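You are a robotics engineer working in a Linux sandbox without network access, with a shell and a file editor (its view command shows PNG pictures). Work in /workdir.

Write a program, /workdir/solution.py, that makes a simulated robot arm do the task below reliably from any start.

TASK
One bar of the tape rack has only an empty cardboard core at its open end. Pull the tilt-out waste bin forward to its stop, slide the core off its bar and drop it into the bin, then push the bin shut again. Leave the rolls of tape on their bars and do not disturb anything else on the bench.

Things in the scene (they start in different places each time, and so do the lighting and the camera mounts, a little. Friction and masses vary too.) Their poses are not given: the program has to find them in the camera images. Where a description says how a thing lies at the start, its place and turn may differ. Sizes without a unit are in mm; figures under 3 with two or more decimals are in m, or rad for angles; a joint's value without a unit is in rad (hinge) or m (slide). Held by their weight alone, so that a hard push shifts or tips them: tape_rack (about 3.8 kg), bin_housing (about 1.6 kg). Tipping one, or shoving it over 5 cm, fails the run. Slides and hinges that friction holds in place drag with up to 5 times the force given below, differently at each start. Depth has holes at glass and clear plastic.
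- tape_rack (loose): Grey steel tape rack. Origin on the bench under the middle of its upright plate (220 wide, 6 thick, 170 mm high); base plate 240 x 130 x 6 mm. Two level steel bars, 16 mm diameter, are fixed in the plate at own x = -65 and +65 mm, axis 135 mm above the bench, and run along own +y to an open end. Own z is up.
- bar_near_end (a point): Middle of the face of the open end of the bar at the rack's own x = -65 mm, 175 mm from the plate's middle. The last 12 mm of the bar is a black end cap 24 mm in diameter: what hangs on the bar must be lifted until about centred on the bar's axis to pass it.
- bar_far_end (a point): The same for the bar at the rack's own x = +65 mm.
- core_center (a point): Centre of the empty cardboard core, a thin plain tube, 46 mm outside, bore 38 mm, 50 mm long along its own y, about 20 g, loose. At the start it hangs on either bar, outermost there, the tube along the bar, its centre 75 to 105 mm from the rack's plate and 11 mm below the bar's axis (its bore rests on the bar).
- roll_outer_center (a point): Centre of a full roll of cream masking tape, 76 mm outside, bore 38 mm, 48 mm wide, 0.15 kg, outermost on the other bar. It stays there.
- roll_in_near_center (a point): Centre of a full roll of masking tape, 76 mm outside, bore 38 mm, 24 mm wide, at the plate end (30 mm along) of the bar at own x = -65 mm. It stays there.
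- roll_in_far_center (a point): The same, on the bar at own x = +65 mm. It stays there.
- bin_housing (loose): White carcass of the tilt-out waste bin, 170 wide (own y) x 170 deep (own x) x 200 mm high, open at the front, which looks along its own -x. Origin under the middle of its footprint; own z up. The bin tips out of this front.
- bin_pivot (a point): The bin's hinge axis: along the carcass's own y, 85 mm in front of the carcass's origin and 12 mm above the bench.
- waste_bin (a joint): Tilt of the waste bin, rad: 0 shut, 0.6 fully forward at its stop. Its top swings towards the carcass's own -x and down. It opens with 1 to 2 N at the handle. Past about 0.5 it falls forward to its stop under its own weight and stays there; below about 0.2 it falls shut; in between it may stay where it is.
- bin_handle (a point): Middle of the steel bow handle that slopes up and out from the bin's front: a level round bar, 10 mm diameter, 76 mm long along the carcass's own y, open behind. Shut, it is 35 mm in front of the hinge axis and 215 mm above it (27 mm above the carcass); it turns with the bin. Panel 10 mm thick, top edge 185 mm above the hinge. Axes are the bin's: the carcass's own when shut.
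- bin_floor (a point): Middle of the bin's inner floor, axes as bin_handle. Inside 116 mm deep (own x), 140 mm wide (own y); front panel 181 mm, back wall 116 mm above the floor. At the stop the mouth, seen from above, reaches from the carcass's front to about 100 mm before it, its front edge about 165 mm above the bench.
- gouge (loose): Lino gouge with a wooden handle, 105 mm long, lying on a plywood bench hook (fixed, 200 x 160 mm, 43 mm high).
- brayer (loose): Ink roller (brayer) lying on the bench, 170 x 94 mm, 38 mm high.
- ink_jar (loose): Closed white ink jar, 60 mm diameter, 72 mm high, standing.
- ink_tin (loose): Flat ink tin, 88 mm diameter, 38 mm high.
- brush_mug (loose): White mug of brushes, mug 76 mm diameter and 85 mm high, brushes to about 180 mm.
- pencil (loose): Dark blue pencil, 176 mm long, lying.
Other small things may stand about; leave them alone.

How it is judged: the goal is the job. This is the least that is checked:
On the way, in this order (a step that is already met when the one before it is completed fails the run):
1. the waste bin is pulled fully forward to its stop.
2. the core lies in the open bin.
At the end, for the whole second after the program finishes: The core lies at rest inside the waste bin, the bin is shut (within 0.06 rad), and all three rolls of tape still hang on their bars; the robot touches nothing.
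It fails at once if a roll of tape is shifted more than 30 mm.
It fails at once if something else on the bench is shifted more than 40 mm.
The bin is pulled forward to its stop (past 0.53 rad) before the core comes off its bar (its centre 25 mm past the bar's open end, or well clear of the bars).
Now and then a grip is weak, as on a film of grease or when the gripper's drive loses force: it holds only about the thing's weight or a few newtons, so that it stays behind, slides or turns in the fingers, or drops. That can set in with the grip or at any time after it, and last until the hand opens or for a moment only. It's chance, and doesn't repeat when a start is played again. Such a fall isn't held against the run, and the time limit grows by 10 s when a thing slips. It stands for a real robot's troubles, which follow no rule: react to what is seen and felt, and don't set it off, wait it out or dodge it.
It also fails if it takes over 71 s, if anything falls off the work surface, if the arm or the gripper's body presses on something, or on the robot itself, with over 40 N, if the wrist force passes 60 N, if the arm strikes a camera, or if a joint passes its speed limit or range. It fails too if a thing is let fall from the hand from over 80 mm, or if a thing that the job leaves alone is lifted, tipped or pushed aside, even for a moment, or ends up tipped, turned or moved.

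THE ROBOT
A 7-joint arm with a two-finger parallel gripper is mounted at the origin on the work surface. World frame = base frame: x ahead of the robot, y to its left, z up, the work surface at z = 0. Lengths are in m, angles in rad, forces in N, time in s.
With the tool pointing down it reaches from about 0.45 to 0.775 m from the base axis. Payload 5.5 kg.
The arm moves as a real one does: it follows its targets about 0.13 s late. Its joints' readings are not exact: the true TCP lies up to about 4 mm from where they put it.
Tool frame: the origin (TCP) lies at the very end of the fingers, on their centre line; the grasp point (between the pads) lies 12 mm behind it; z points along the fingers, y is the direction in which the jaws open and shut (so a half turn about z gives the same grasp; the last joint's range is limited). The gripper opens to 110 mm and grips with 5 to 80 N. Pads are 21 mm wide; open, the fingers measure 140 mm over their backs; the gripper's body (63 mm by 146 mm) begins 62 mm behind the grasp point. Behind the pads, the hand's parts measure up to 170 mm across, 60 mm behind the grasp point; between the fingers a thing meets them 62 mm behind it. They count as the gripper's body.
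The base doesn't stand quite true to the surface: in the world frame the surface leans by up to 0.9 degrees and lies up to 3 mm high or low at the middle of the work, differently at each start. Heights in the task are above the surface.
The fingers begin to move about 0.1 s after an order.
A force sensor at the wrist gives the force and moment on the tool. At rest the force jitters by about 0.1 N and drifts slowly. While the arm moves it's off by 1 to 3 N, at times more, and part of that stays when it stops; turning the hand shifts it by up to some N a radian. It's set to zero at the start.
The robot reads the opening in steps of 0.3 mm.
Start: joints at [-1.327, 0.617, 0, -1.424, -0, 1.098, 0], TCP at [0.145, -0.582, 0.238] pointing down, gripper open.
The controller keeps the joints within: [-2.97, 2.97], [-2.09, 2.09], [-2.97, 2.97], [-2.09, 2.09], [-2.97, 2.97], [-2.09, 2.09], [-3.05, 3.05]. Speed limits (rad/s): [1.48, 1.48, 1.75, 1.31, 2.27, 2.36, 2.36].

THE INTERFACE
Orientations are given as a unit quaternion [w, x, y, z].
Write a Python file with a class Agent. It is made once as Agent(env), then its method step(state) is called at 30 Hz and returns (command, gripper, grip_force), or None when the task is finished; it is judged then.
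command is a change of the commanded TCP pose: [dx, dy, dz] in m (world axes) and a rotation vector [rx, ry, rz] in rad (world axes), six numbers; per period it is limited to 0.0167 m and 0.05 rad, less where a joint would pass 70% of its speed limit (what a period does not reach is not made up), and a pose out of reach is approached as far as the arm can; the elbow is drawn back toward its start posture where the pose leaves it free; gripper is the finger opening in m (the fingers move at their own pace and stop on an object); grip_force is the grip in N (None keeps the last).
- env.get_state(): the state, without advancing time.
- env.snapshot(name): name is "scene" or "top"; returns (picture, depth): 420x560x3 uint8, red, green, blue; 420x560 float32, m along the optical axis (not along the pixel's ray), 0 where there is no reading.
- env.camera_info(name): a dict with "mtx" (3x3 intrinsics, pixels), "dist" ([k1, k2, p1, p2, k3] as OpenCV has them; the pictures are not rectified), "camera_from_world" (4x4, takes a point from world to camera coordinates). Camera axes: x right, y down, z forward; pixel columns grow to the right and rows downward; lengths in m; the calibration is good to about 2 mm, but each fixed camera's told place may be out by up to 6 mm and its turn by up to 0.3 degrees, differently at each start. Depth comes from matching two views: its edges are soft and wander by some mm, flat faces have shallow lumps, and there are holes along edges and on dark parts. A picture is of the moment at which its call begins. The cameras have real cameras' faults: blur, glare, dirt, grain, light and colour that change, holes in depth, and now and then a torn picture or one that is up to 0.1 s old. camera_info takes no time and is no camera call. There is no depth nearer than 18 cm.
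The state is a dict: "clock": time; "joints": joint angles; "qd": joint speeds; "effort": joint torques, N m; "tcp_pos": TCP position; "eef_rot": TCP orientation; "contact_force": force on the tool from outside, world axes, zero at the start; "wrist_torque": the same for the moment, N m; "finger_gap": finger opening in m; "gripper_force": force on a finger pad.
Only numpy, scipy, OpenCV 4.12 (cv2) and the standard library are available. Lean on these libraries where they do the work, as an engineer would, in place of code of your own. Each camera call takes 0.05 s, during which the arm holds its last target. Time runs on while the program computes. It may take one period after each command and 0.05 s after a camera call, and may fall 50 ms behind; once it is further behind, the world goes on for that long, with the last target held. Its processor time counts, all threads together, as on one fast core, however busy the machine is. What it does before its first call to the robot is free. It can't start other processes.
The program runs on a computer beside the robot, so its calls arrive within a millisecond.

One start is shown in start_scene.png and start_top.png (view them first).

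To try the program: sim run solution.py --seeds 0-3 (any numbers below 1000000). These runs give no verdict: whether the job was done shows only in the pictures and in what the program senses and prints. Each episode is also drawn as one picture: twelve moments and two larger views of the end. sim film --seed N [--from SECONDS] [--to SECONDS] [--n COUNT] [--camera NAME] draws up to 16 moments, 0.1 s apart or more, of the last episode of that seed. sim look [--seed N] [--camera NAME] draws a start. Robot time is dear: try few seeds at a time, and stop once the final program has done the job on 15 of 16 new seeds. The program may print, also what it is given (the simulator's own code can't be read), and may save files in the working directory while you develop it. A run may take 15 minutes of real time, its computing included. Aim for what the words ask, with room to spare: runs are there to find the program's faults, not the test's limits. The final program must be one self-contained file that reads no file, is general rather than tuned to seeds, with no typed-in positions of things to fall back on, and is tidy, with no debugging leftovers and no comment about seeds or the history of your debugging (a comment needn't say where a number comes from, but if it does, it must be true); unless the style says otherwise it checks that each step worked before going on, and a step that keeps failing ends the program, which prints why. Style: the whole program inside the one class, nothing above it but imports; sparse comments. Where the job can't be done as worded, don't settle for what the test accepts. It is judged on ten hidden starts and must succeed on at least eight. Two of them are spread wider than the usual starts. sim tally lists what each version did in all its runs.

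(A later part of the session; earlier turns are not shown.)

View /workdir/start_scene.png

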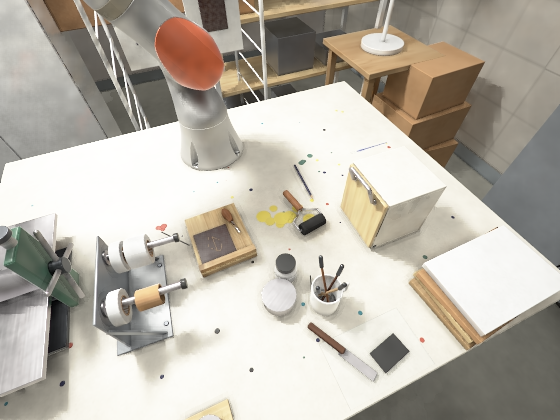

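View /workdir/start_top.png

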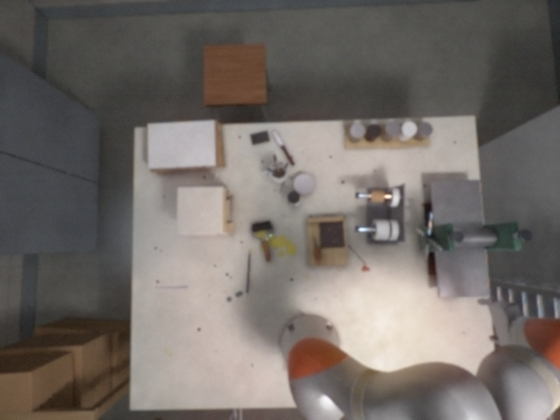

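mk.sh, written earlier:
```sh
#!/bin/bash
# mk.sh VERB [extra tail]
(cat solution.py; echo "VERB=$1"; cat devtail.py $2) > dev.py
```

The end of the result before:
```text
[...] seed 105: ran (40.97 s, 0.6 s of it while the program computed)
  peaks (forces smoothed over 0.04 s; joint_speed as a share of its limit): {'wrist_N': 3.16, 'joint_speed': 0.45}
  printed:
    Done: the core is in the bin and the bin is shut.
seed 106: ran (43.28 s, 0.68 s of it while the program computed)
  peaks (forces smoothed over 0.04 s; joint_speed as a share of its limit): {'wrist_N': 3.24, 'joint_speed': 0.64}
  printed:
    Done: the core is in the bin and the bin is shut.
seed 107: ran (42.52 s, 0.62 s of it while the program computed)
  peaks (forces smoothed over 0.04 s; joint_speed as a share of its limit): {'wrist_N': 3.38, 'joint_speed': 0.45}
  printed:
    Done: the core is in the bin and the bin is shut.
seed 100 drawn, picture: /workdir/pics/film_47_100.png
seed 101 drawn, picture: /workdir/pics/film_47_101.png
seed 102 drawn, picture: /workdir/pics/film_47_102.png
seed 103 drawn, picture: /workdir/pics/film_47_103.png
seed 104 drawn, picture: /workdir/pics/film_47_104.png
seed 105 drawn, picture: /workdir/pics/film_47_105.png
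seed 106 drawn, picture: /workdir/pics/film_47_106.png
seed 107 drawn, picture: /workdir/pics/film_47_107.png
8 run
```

```bash
cd /workdir; sim run solution.py --seeds 108-115 | grep -v drawn; sim tally | tail -8
python3 - <<'E'
import cv2,glob,numpy as np
for k,rng in (('a',range(100,108)),('b',range(108,116))):
    t=[]
    for s in rng:
        im=cv2.imread(glob.glob(f'pics/film_*_{s}.png')[0])
        t.append(np.hstack([cv2.resize(im[:225,:300],(500,375),interpolation=cv2.INTER_CUBIC),cv2.resize(im[675:,600:],(500,375),interpolation=cv2.INTER_AREA)]))
    cv2.imwrite(k+'.png',np.vstack([np.hstack(t[i:i+2]) for i in range(0,8,2)]))
E
```

View /workdir/a.png

View /workdir/b.png

View /workdir/pics/film_47_100.png

```text
seed 108: ran (43.31 s, 0.64 s of it while the program computed)
  peaks (forces smoothed over 0.04 s; joint_speed as a share of its limit): {'wrist_N': 3.18, 'joint_speed': 0.66}
  printed:
    Done: the core is in the bin and the bin is shut.
seed 109: ran (41.07 s, 0.67 s of it while the program computed)
  peaks (forces smoothed over 0.04 s; joint_speed as a share of its limit): {'wrist_N': 3.41, 'joint_speed': 0.64}
  printed:
    Done: the core is in the bin and the bin is shut.
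seed 110: ran (43.06 s, 0.62 s of it while the program computed)
  peaks (forces smoothed over 0.04 s; joint_speed as a share of its limit): {'wrist_N': 3.31, 'joint_speed': 0.63}
  printed:
    Done: the core is in the bin and the bin is shut.
seed 111: ran (41.96 s, 0.56 s of it while the program computed)
  peaks (forces smoothed over 0.04 s; joint_speed as a share of its limit): {'wrist_N': 3.22, 'joint_speed': 0.46}
  printed:
    Done: the core is in the bin and the bin is shut.
seed 112: ran (43.63 s, 0.53 s of it while the program computed)
  peaks (forces smoothed over 0.04 s; joint_speed as a share of its limit): {'wrist_N': 2.94, 'joint_speed': 0.64}
  printed:
    Done: the core is in the bin and the bin is shut.
seed 113: ran (42.35 s, 0.52 s of it while the program computed)
  peaks (forces smoothed over 0.04 s; joint_speed as a share of its limit): {'wrist_N': 3.04, 'joint_speed': 0.65}
  printed:
    Done: the core is in the bin and the bin is shut.
seed 114: ran (42.72 s, 0.52 s of it while the program computed)
  peaks (forces smoothed over 0.04 s; joint_speed as a share of its limit): {'wrist_N': 3.16, 'joint_speed': 0.64}
  printed:
    Done: the core is in the bin and the bin is shut.
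seed 115: ran (41.58 s, 0.51 s of it while the program computed)
  peaks (forces smoothed over 0.04 s; joint_speed as a share of its limit): {'wrist_N': 3.35, 'joint_speed': 0.47}
  printed:
    Done: the core is in the bin and the bin is shut.
8 run
version 11, dev_5.py: 1 runs, on seeds 5; peak wrist force 26 N, highest fall 22 mm, largest shift of a thing to be left alone 0 mm
version 12, dev_3.py: 1 runs, on seeds 3; peak wrist force 3 N, highest fall 49 mm, largest shift of a thing to be left alone 0 mm
version 13, dev_9.py: 1 runs, on seeds 9; peak wrist force 8 N, highest fall 100 mm, largest shift of a thing to be left alone 2 mm
version 14, dev_11.py: 1 runs, on seeds 11; peak wrist force 3 N, highest fall 74 mm, largest shift of a thing to be left alone 0 mm
version 15, dev.py: 1 runs, on seeds 12; peak wrist force 7 N, highest fall 0 mm, largest shift of a thing to be left alone 1 mm
version 16, dev.py: 4 runs, on seeds 13-16; peak wrist force 5 N, highest fall 172 mm, largest shift of a thing to be left alone 1 mm
version 17, dev.py: 1 runs, on seeds 12; peak wrist force 7 N, highest fall 15 mm, largest shift of a thing to be left alone 1 mm
version 18, solution.py as it stands: 16 runs, on seeds 100-115; peak wrist force 3 N, highest fall 30 mm, largest shift of a thing to be left alone 0 mm
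```

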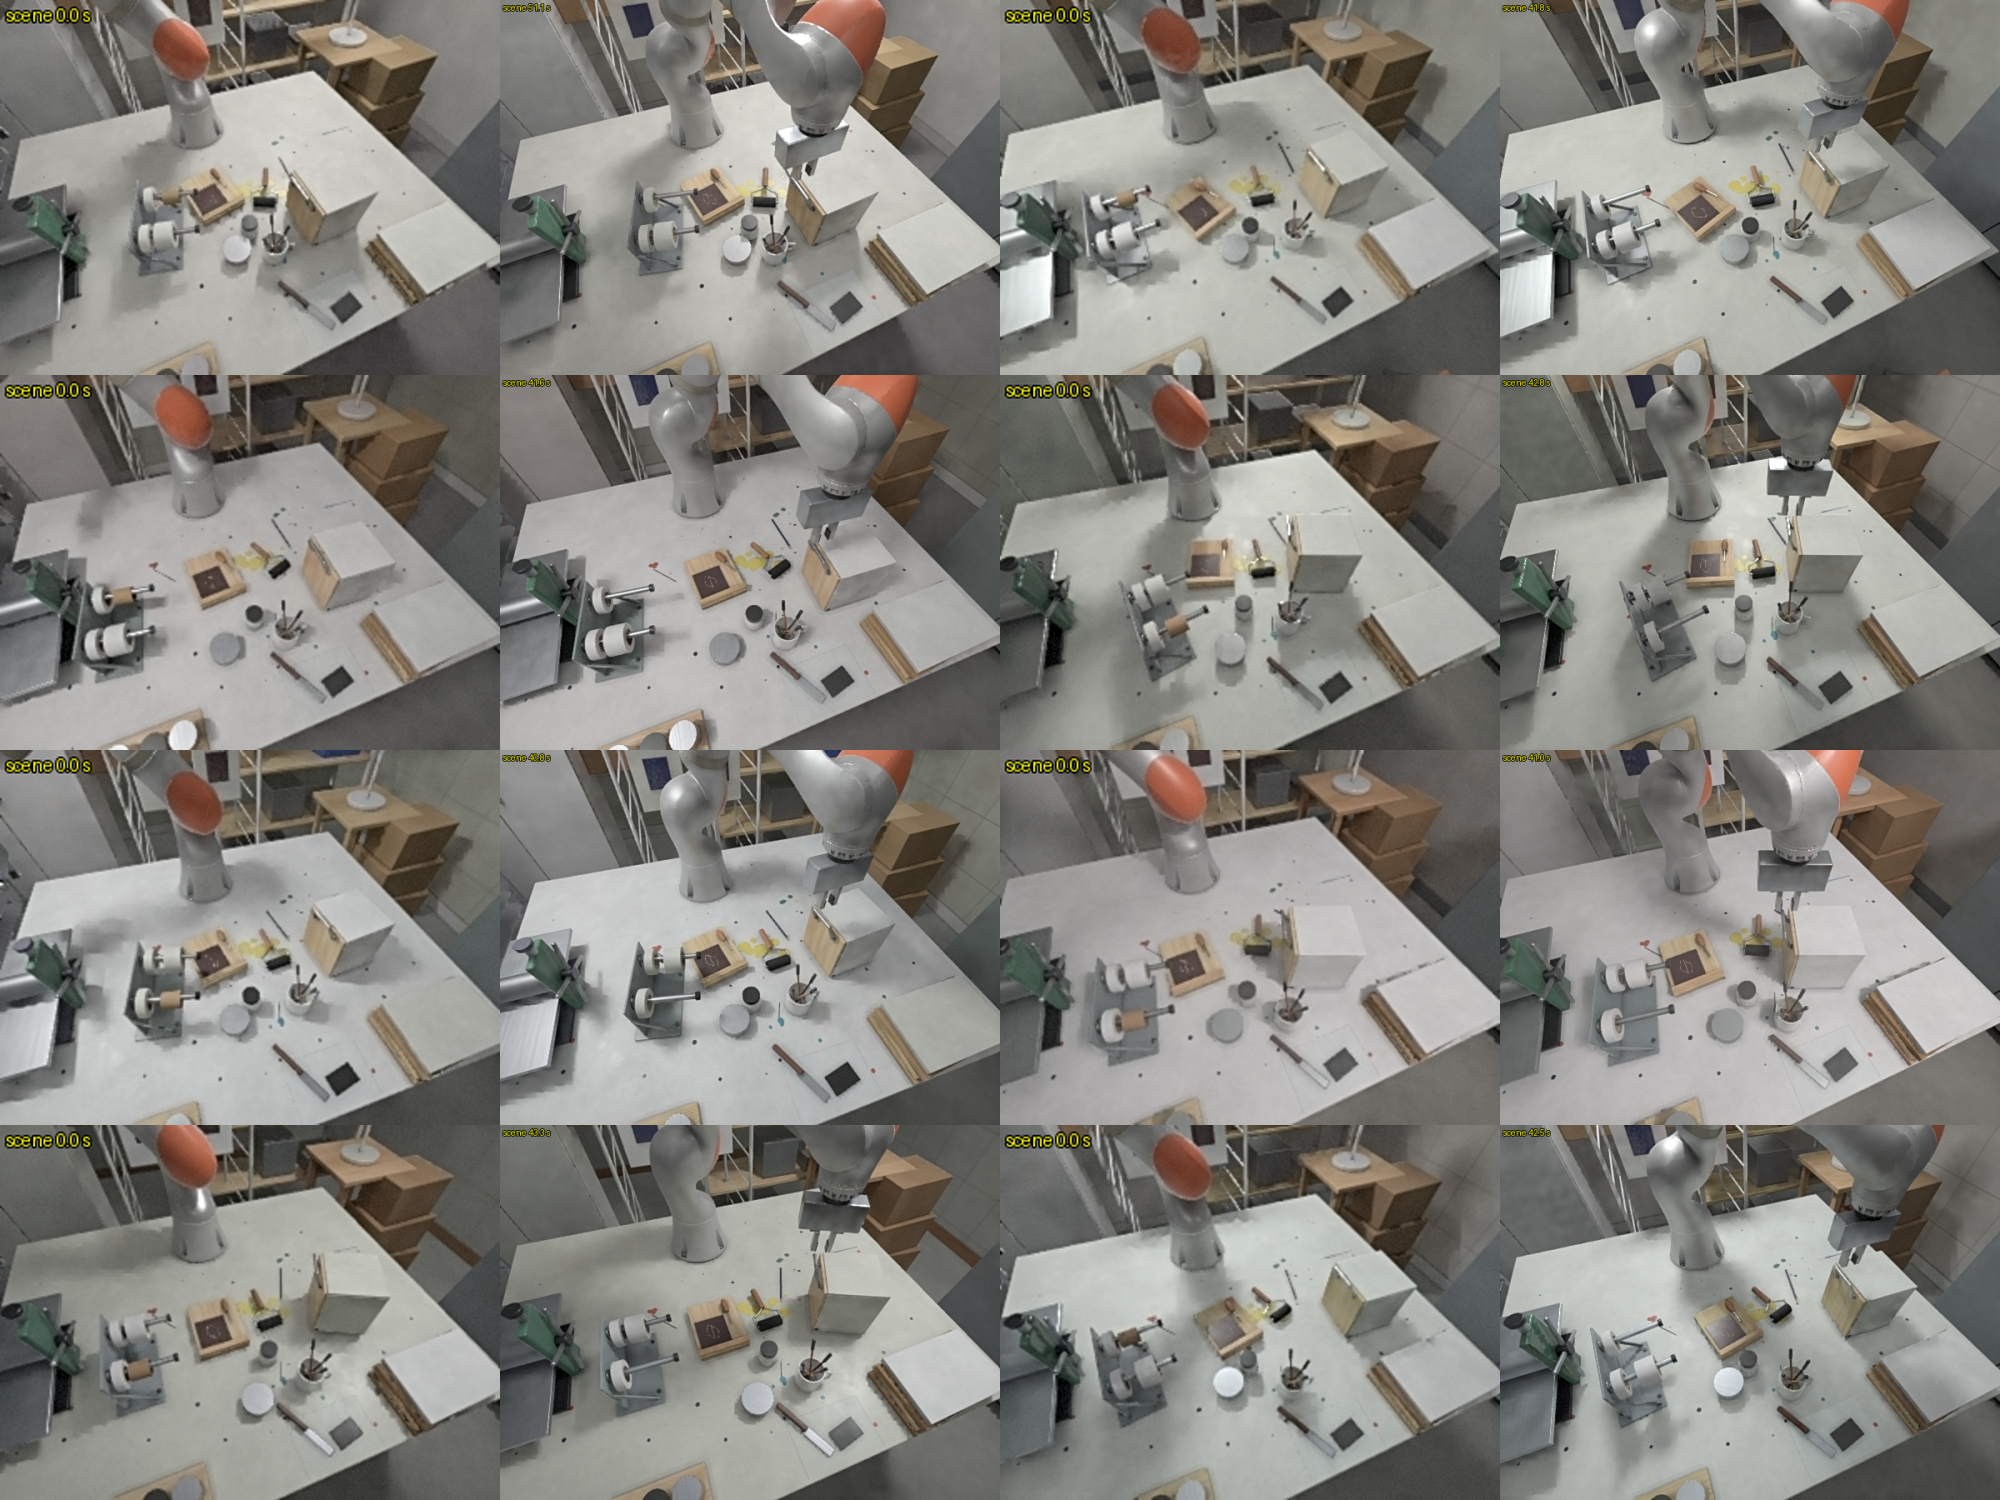

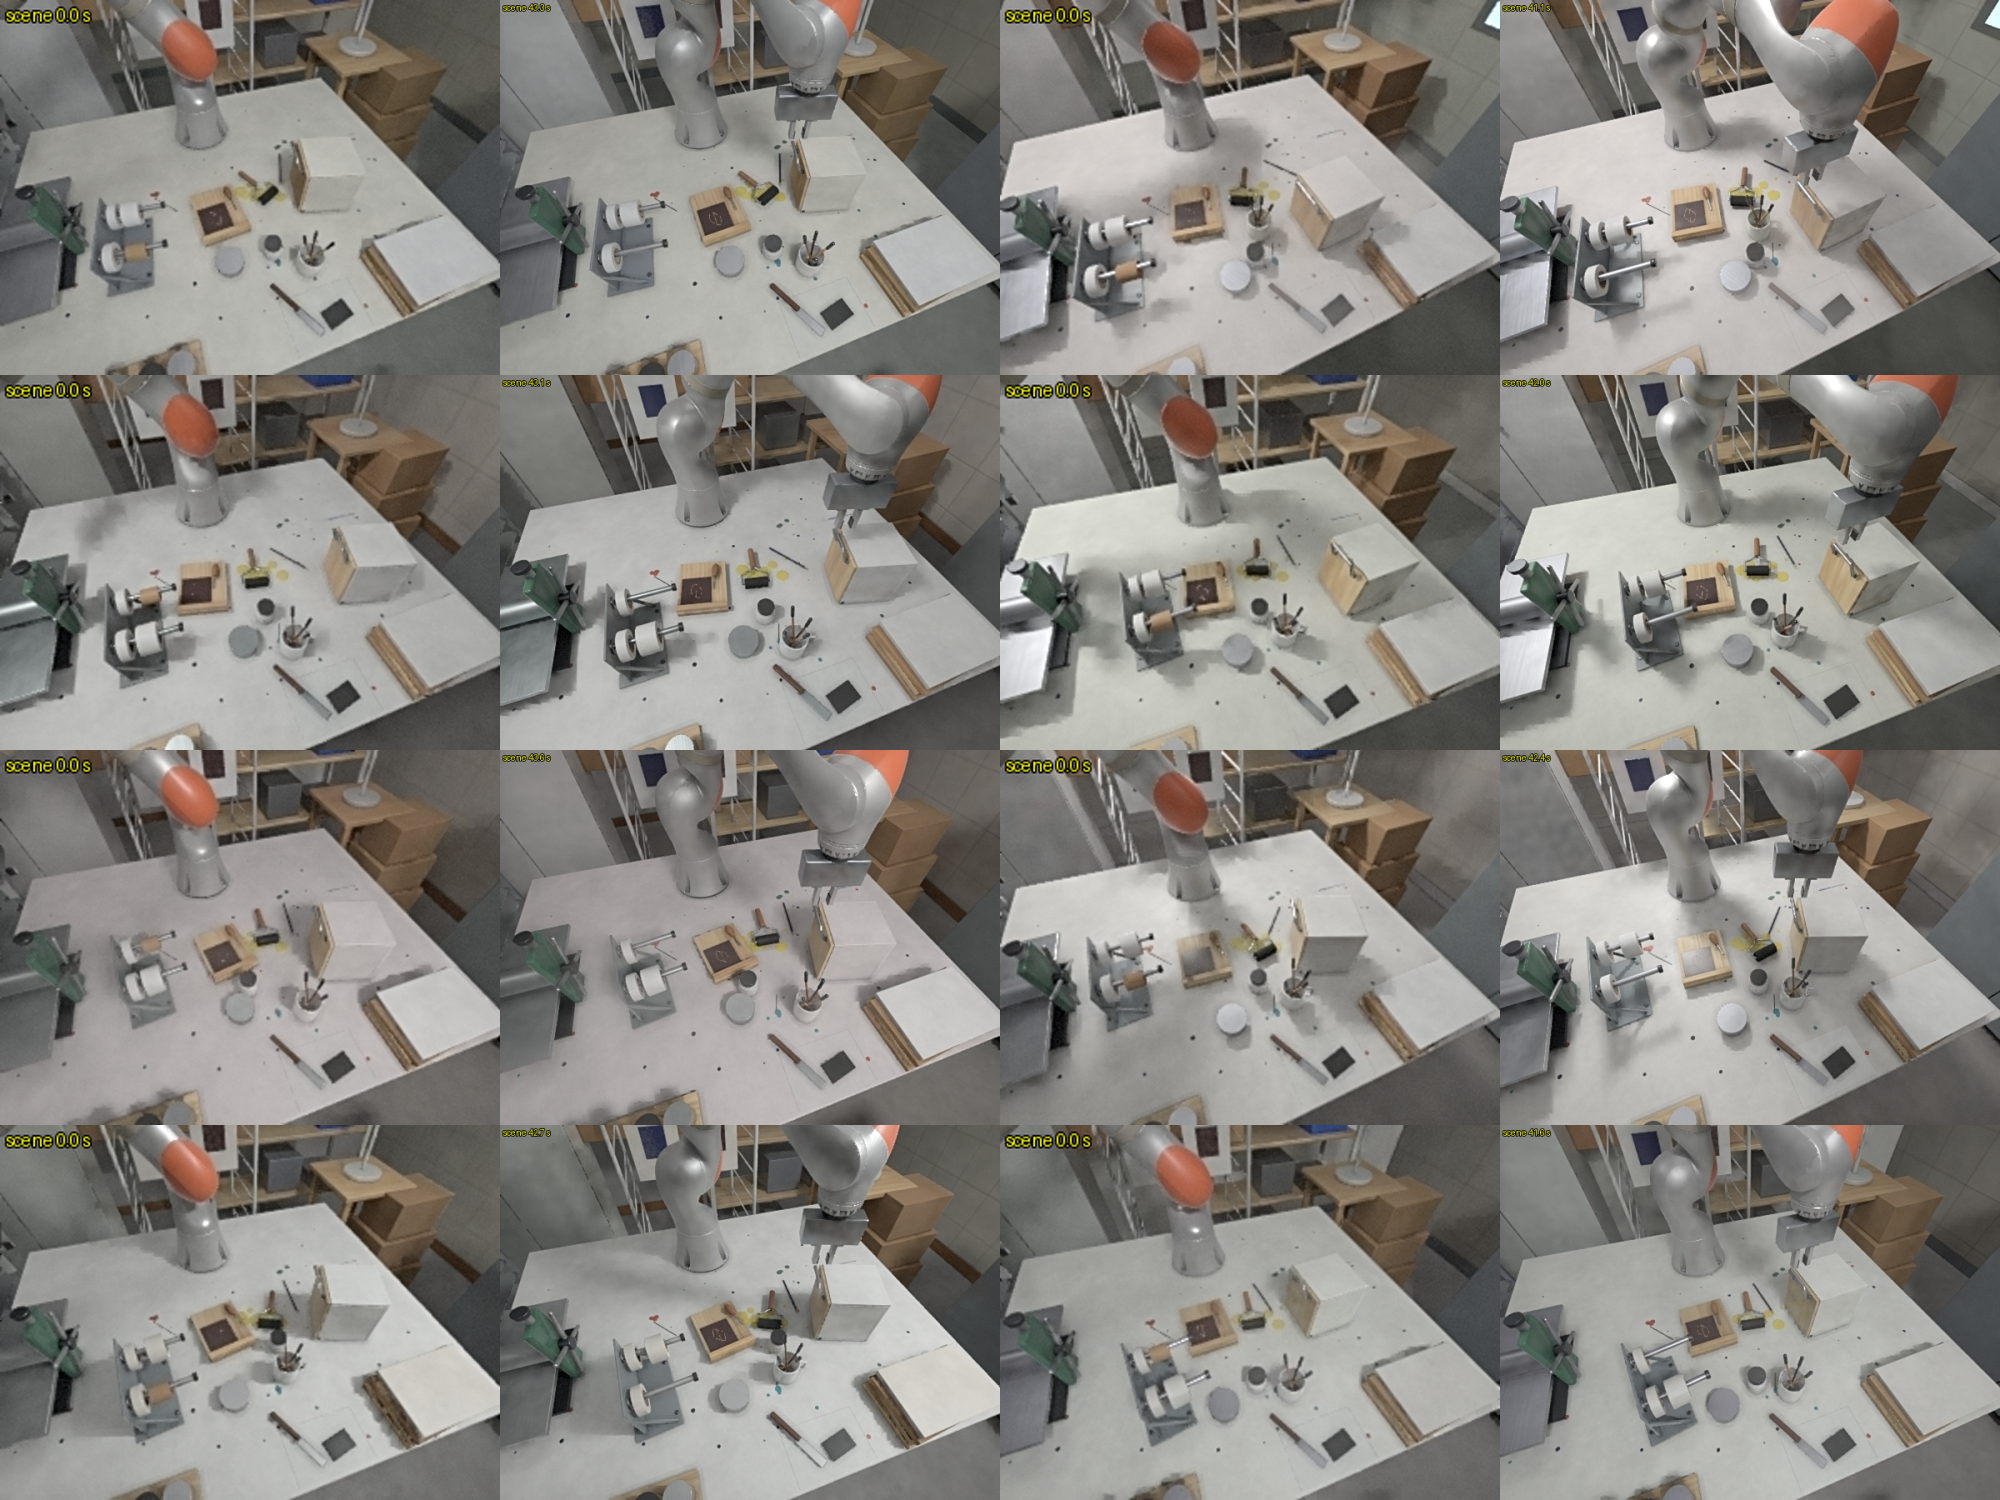

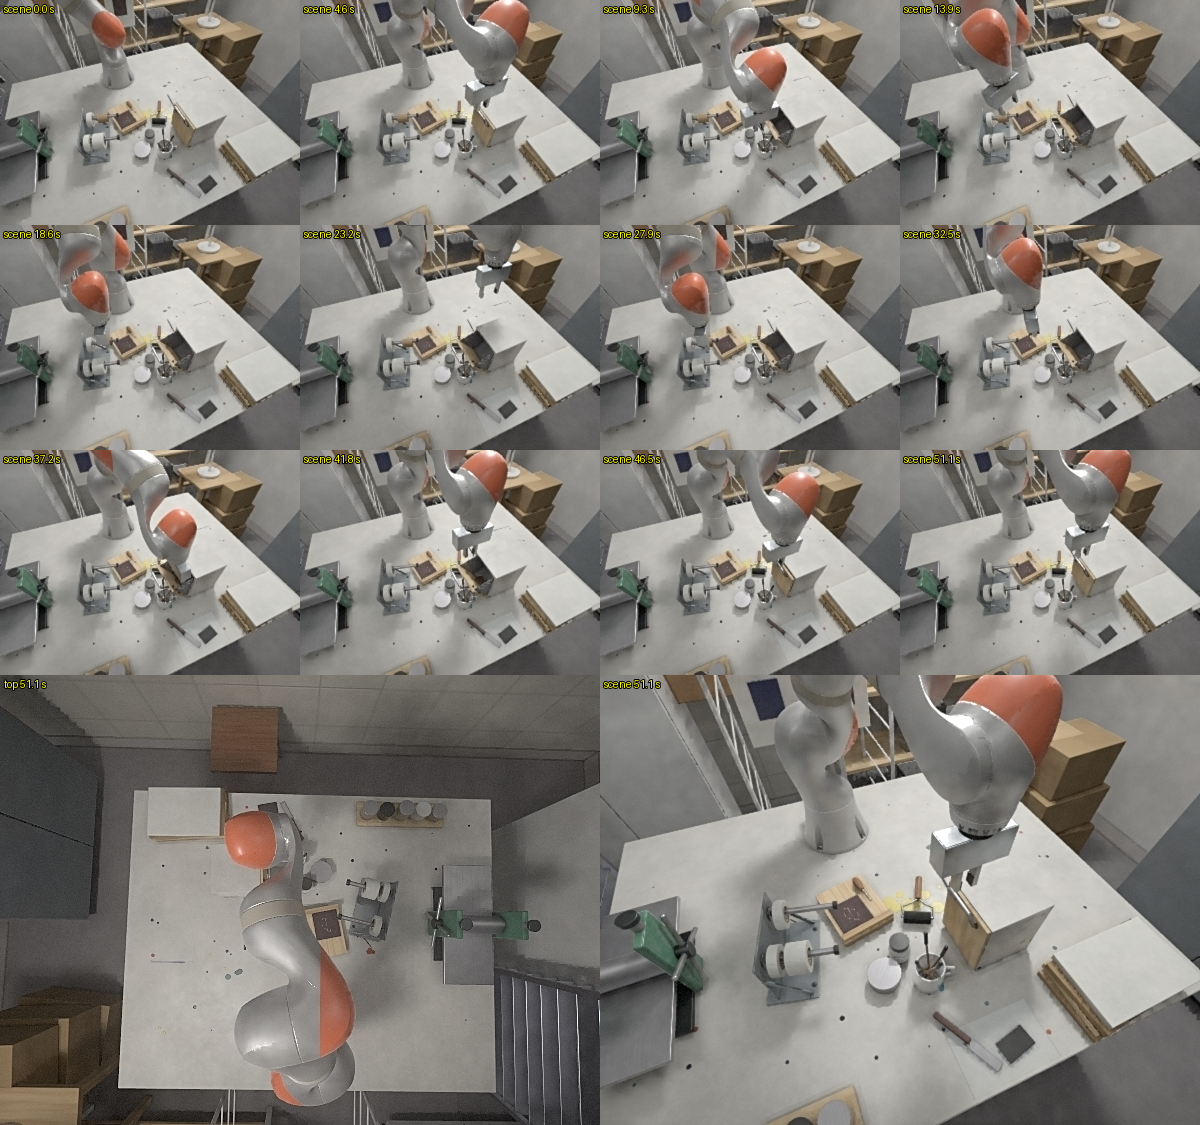

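```bash
cd /workdir; sim tally; mkdir -p dev && mv chk.py common.py dev.py devtail.py exp?.py grab.py inject.py mk.sh perc.py rl.py sag.py v*.py dev/; rm -rf data a.png b.png __pycache__; ls; grep -n "#\|print" solution.py
```

```text
versions 1-6: 17 runs
version 7, dev.py: 2 runs, on seeds 1-2; peak wrist force 35 N, highest fall 23 mm, largest shift of a thing to be left alone 0 mm
version 8, dev.py: 1 runs, on seeds 1; peak wrist force 4 N, highest fall 19 mm, largest shift of a thing to be left alone 0 mm
version 9, dev.py: 1 runs, on seeds 2; peak wrist force 5 N, highest fall 157 mm, largest shift of a thing to be left alone 0 mm
version 10, dev.py: 8 runs, on seeds 3-10; peak wrist force 8 N, highest fall 34 mm, largest shift of a thing to be left alone 0 mm
version 11, dev_5.py: 1 runs, on seeds 5; peak wrist force 26 N, highest fall 22 mm, largest shift of a thing to be left alone 0 mm
version 12, dev_3.py: 1 runs, on seeds 3; peak wrist force 3 N, highest fall 49 mm, largest shift of a thing to be left alone 0 mm
version 13, dev_9.py: 1 runs, on seeds 9; peak wrist force 8 N, highest fall 100 mm, largest shift of a thing to be left alone 2 mm
version 14, dev_11.py: 1 runs, on seeds 11; peak wrist force 3 N, highest fall 74 mm, largest shift of a thing to be left alone 0 mm
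version 15, dev.py: 1 runs, on seeds 12; peak wrist force 7 N, highest fall 0 mm, largest shift of a thing to be left alone 1 mm
version 16, dev.py: 4 runs, on seeds 13-16; peak wrist force 5 N, highest fall 172 mm, largest shift of a thing to be left alone 1 mm
version 17, dev.py: 1 runs, on seeds 12; peak wrist force 7 N, highest fall 15 mm, largest shift of a thing to be left alone 1 mm
version 18, solution.py as it stands: 16 runs, on seeds 100-115; peak wrist force 3 N, highest fall 30 mm, largest shift of a thing to be left alone 0 mm
dev
pics
solution.py
start_scene.png
start_top.png
22:    SHALLOW = 0.005  # The core is held this much towards the fingertips, to shorten its drop.
54:            print(f"Stopped at {state['clock']:.1f} s: {why}")
72:        print("Done: the core is in the bin and the bin is shut.")
74:    # ---- The steps of the job
89:        # The pad creeps across the bar in the direction in which its friction helps the swing.
148:        print("The core was let go deep in the bin and is seen nowhere else; taking it to be hidden there.")
169:            # Slow where the core's leading edge meets the end cap.
176:            # Let go only where the bar will catch the core.
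208:        # The ends of the gripper's body stop just above the bin's side walls.
289:            # Fingers, body and wrist, each swept back along the approach, and the fingertips above the bench.
301:    # ---- Motion. A pose is the grasp point, the jaws' heading and the tool's tilt about x and y.
390:        # Whatever the controller clipped on the way is made up here.
401:    # ---- Vision. Clouds are in the bench frame, whose z is the height above the surface.
546:        # The rack, seen by both cameras, brings the top camera into line with the scene camera.
631:            centre[2] += 0.006  # Blur wears down the thin rim of a standing tube.
```

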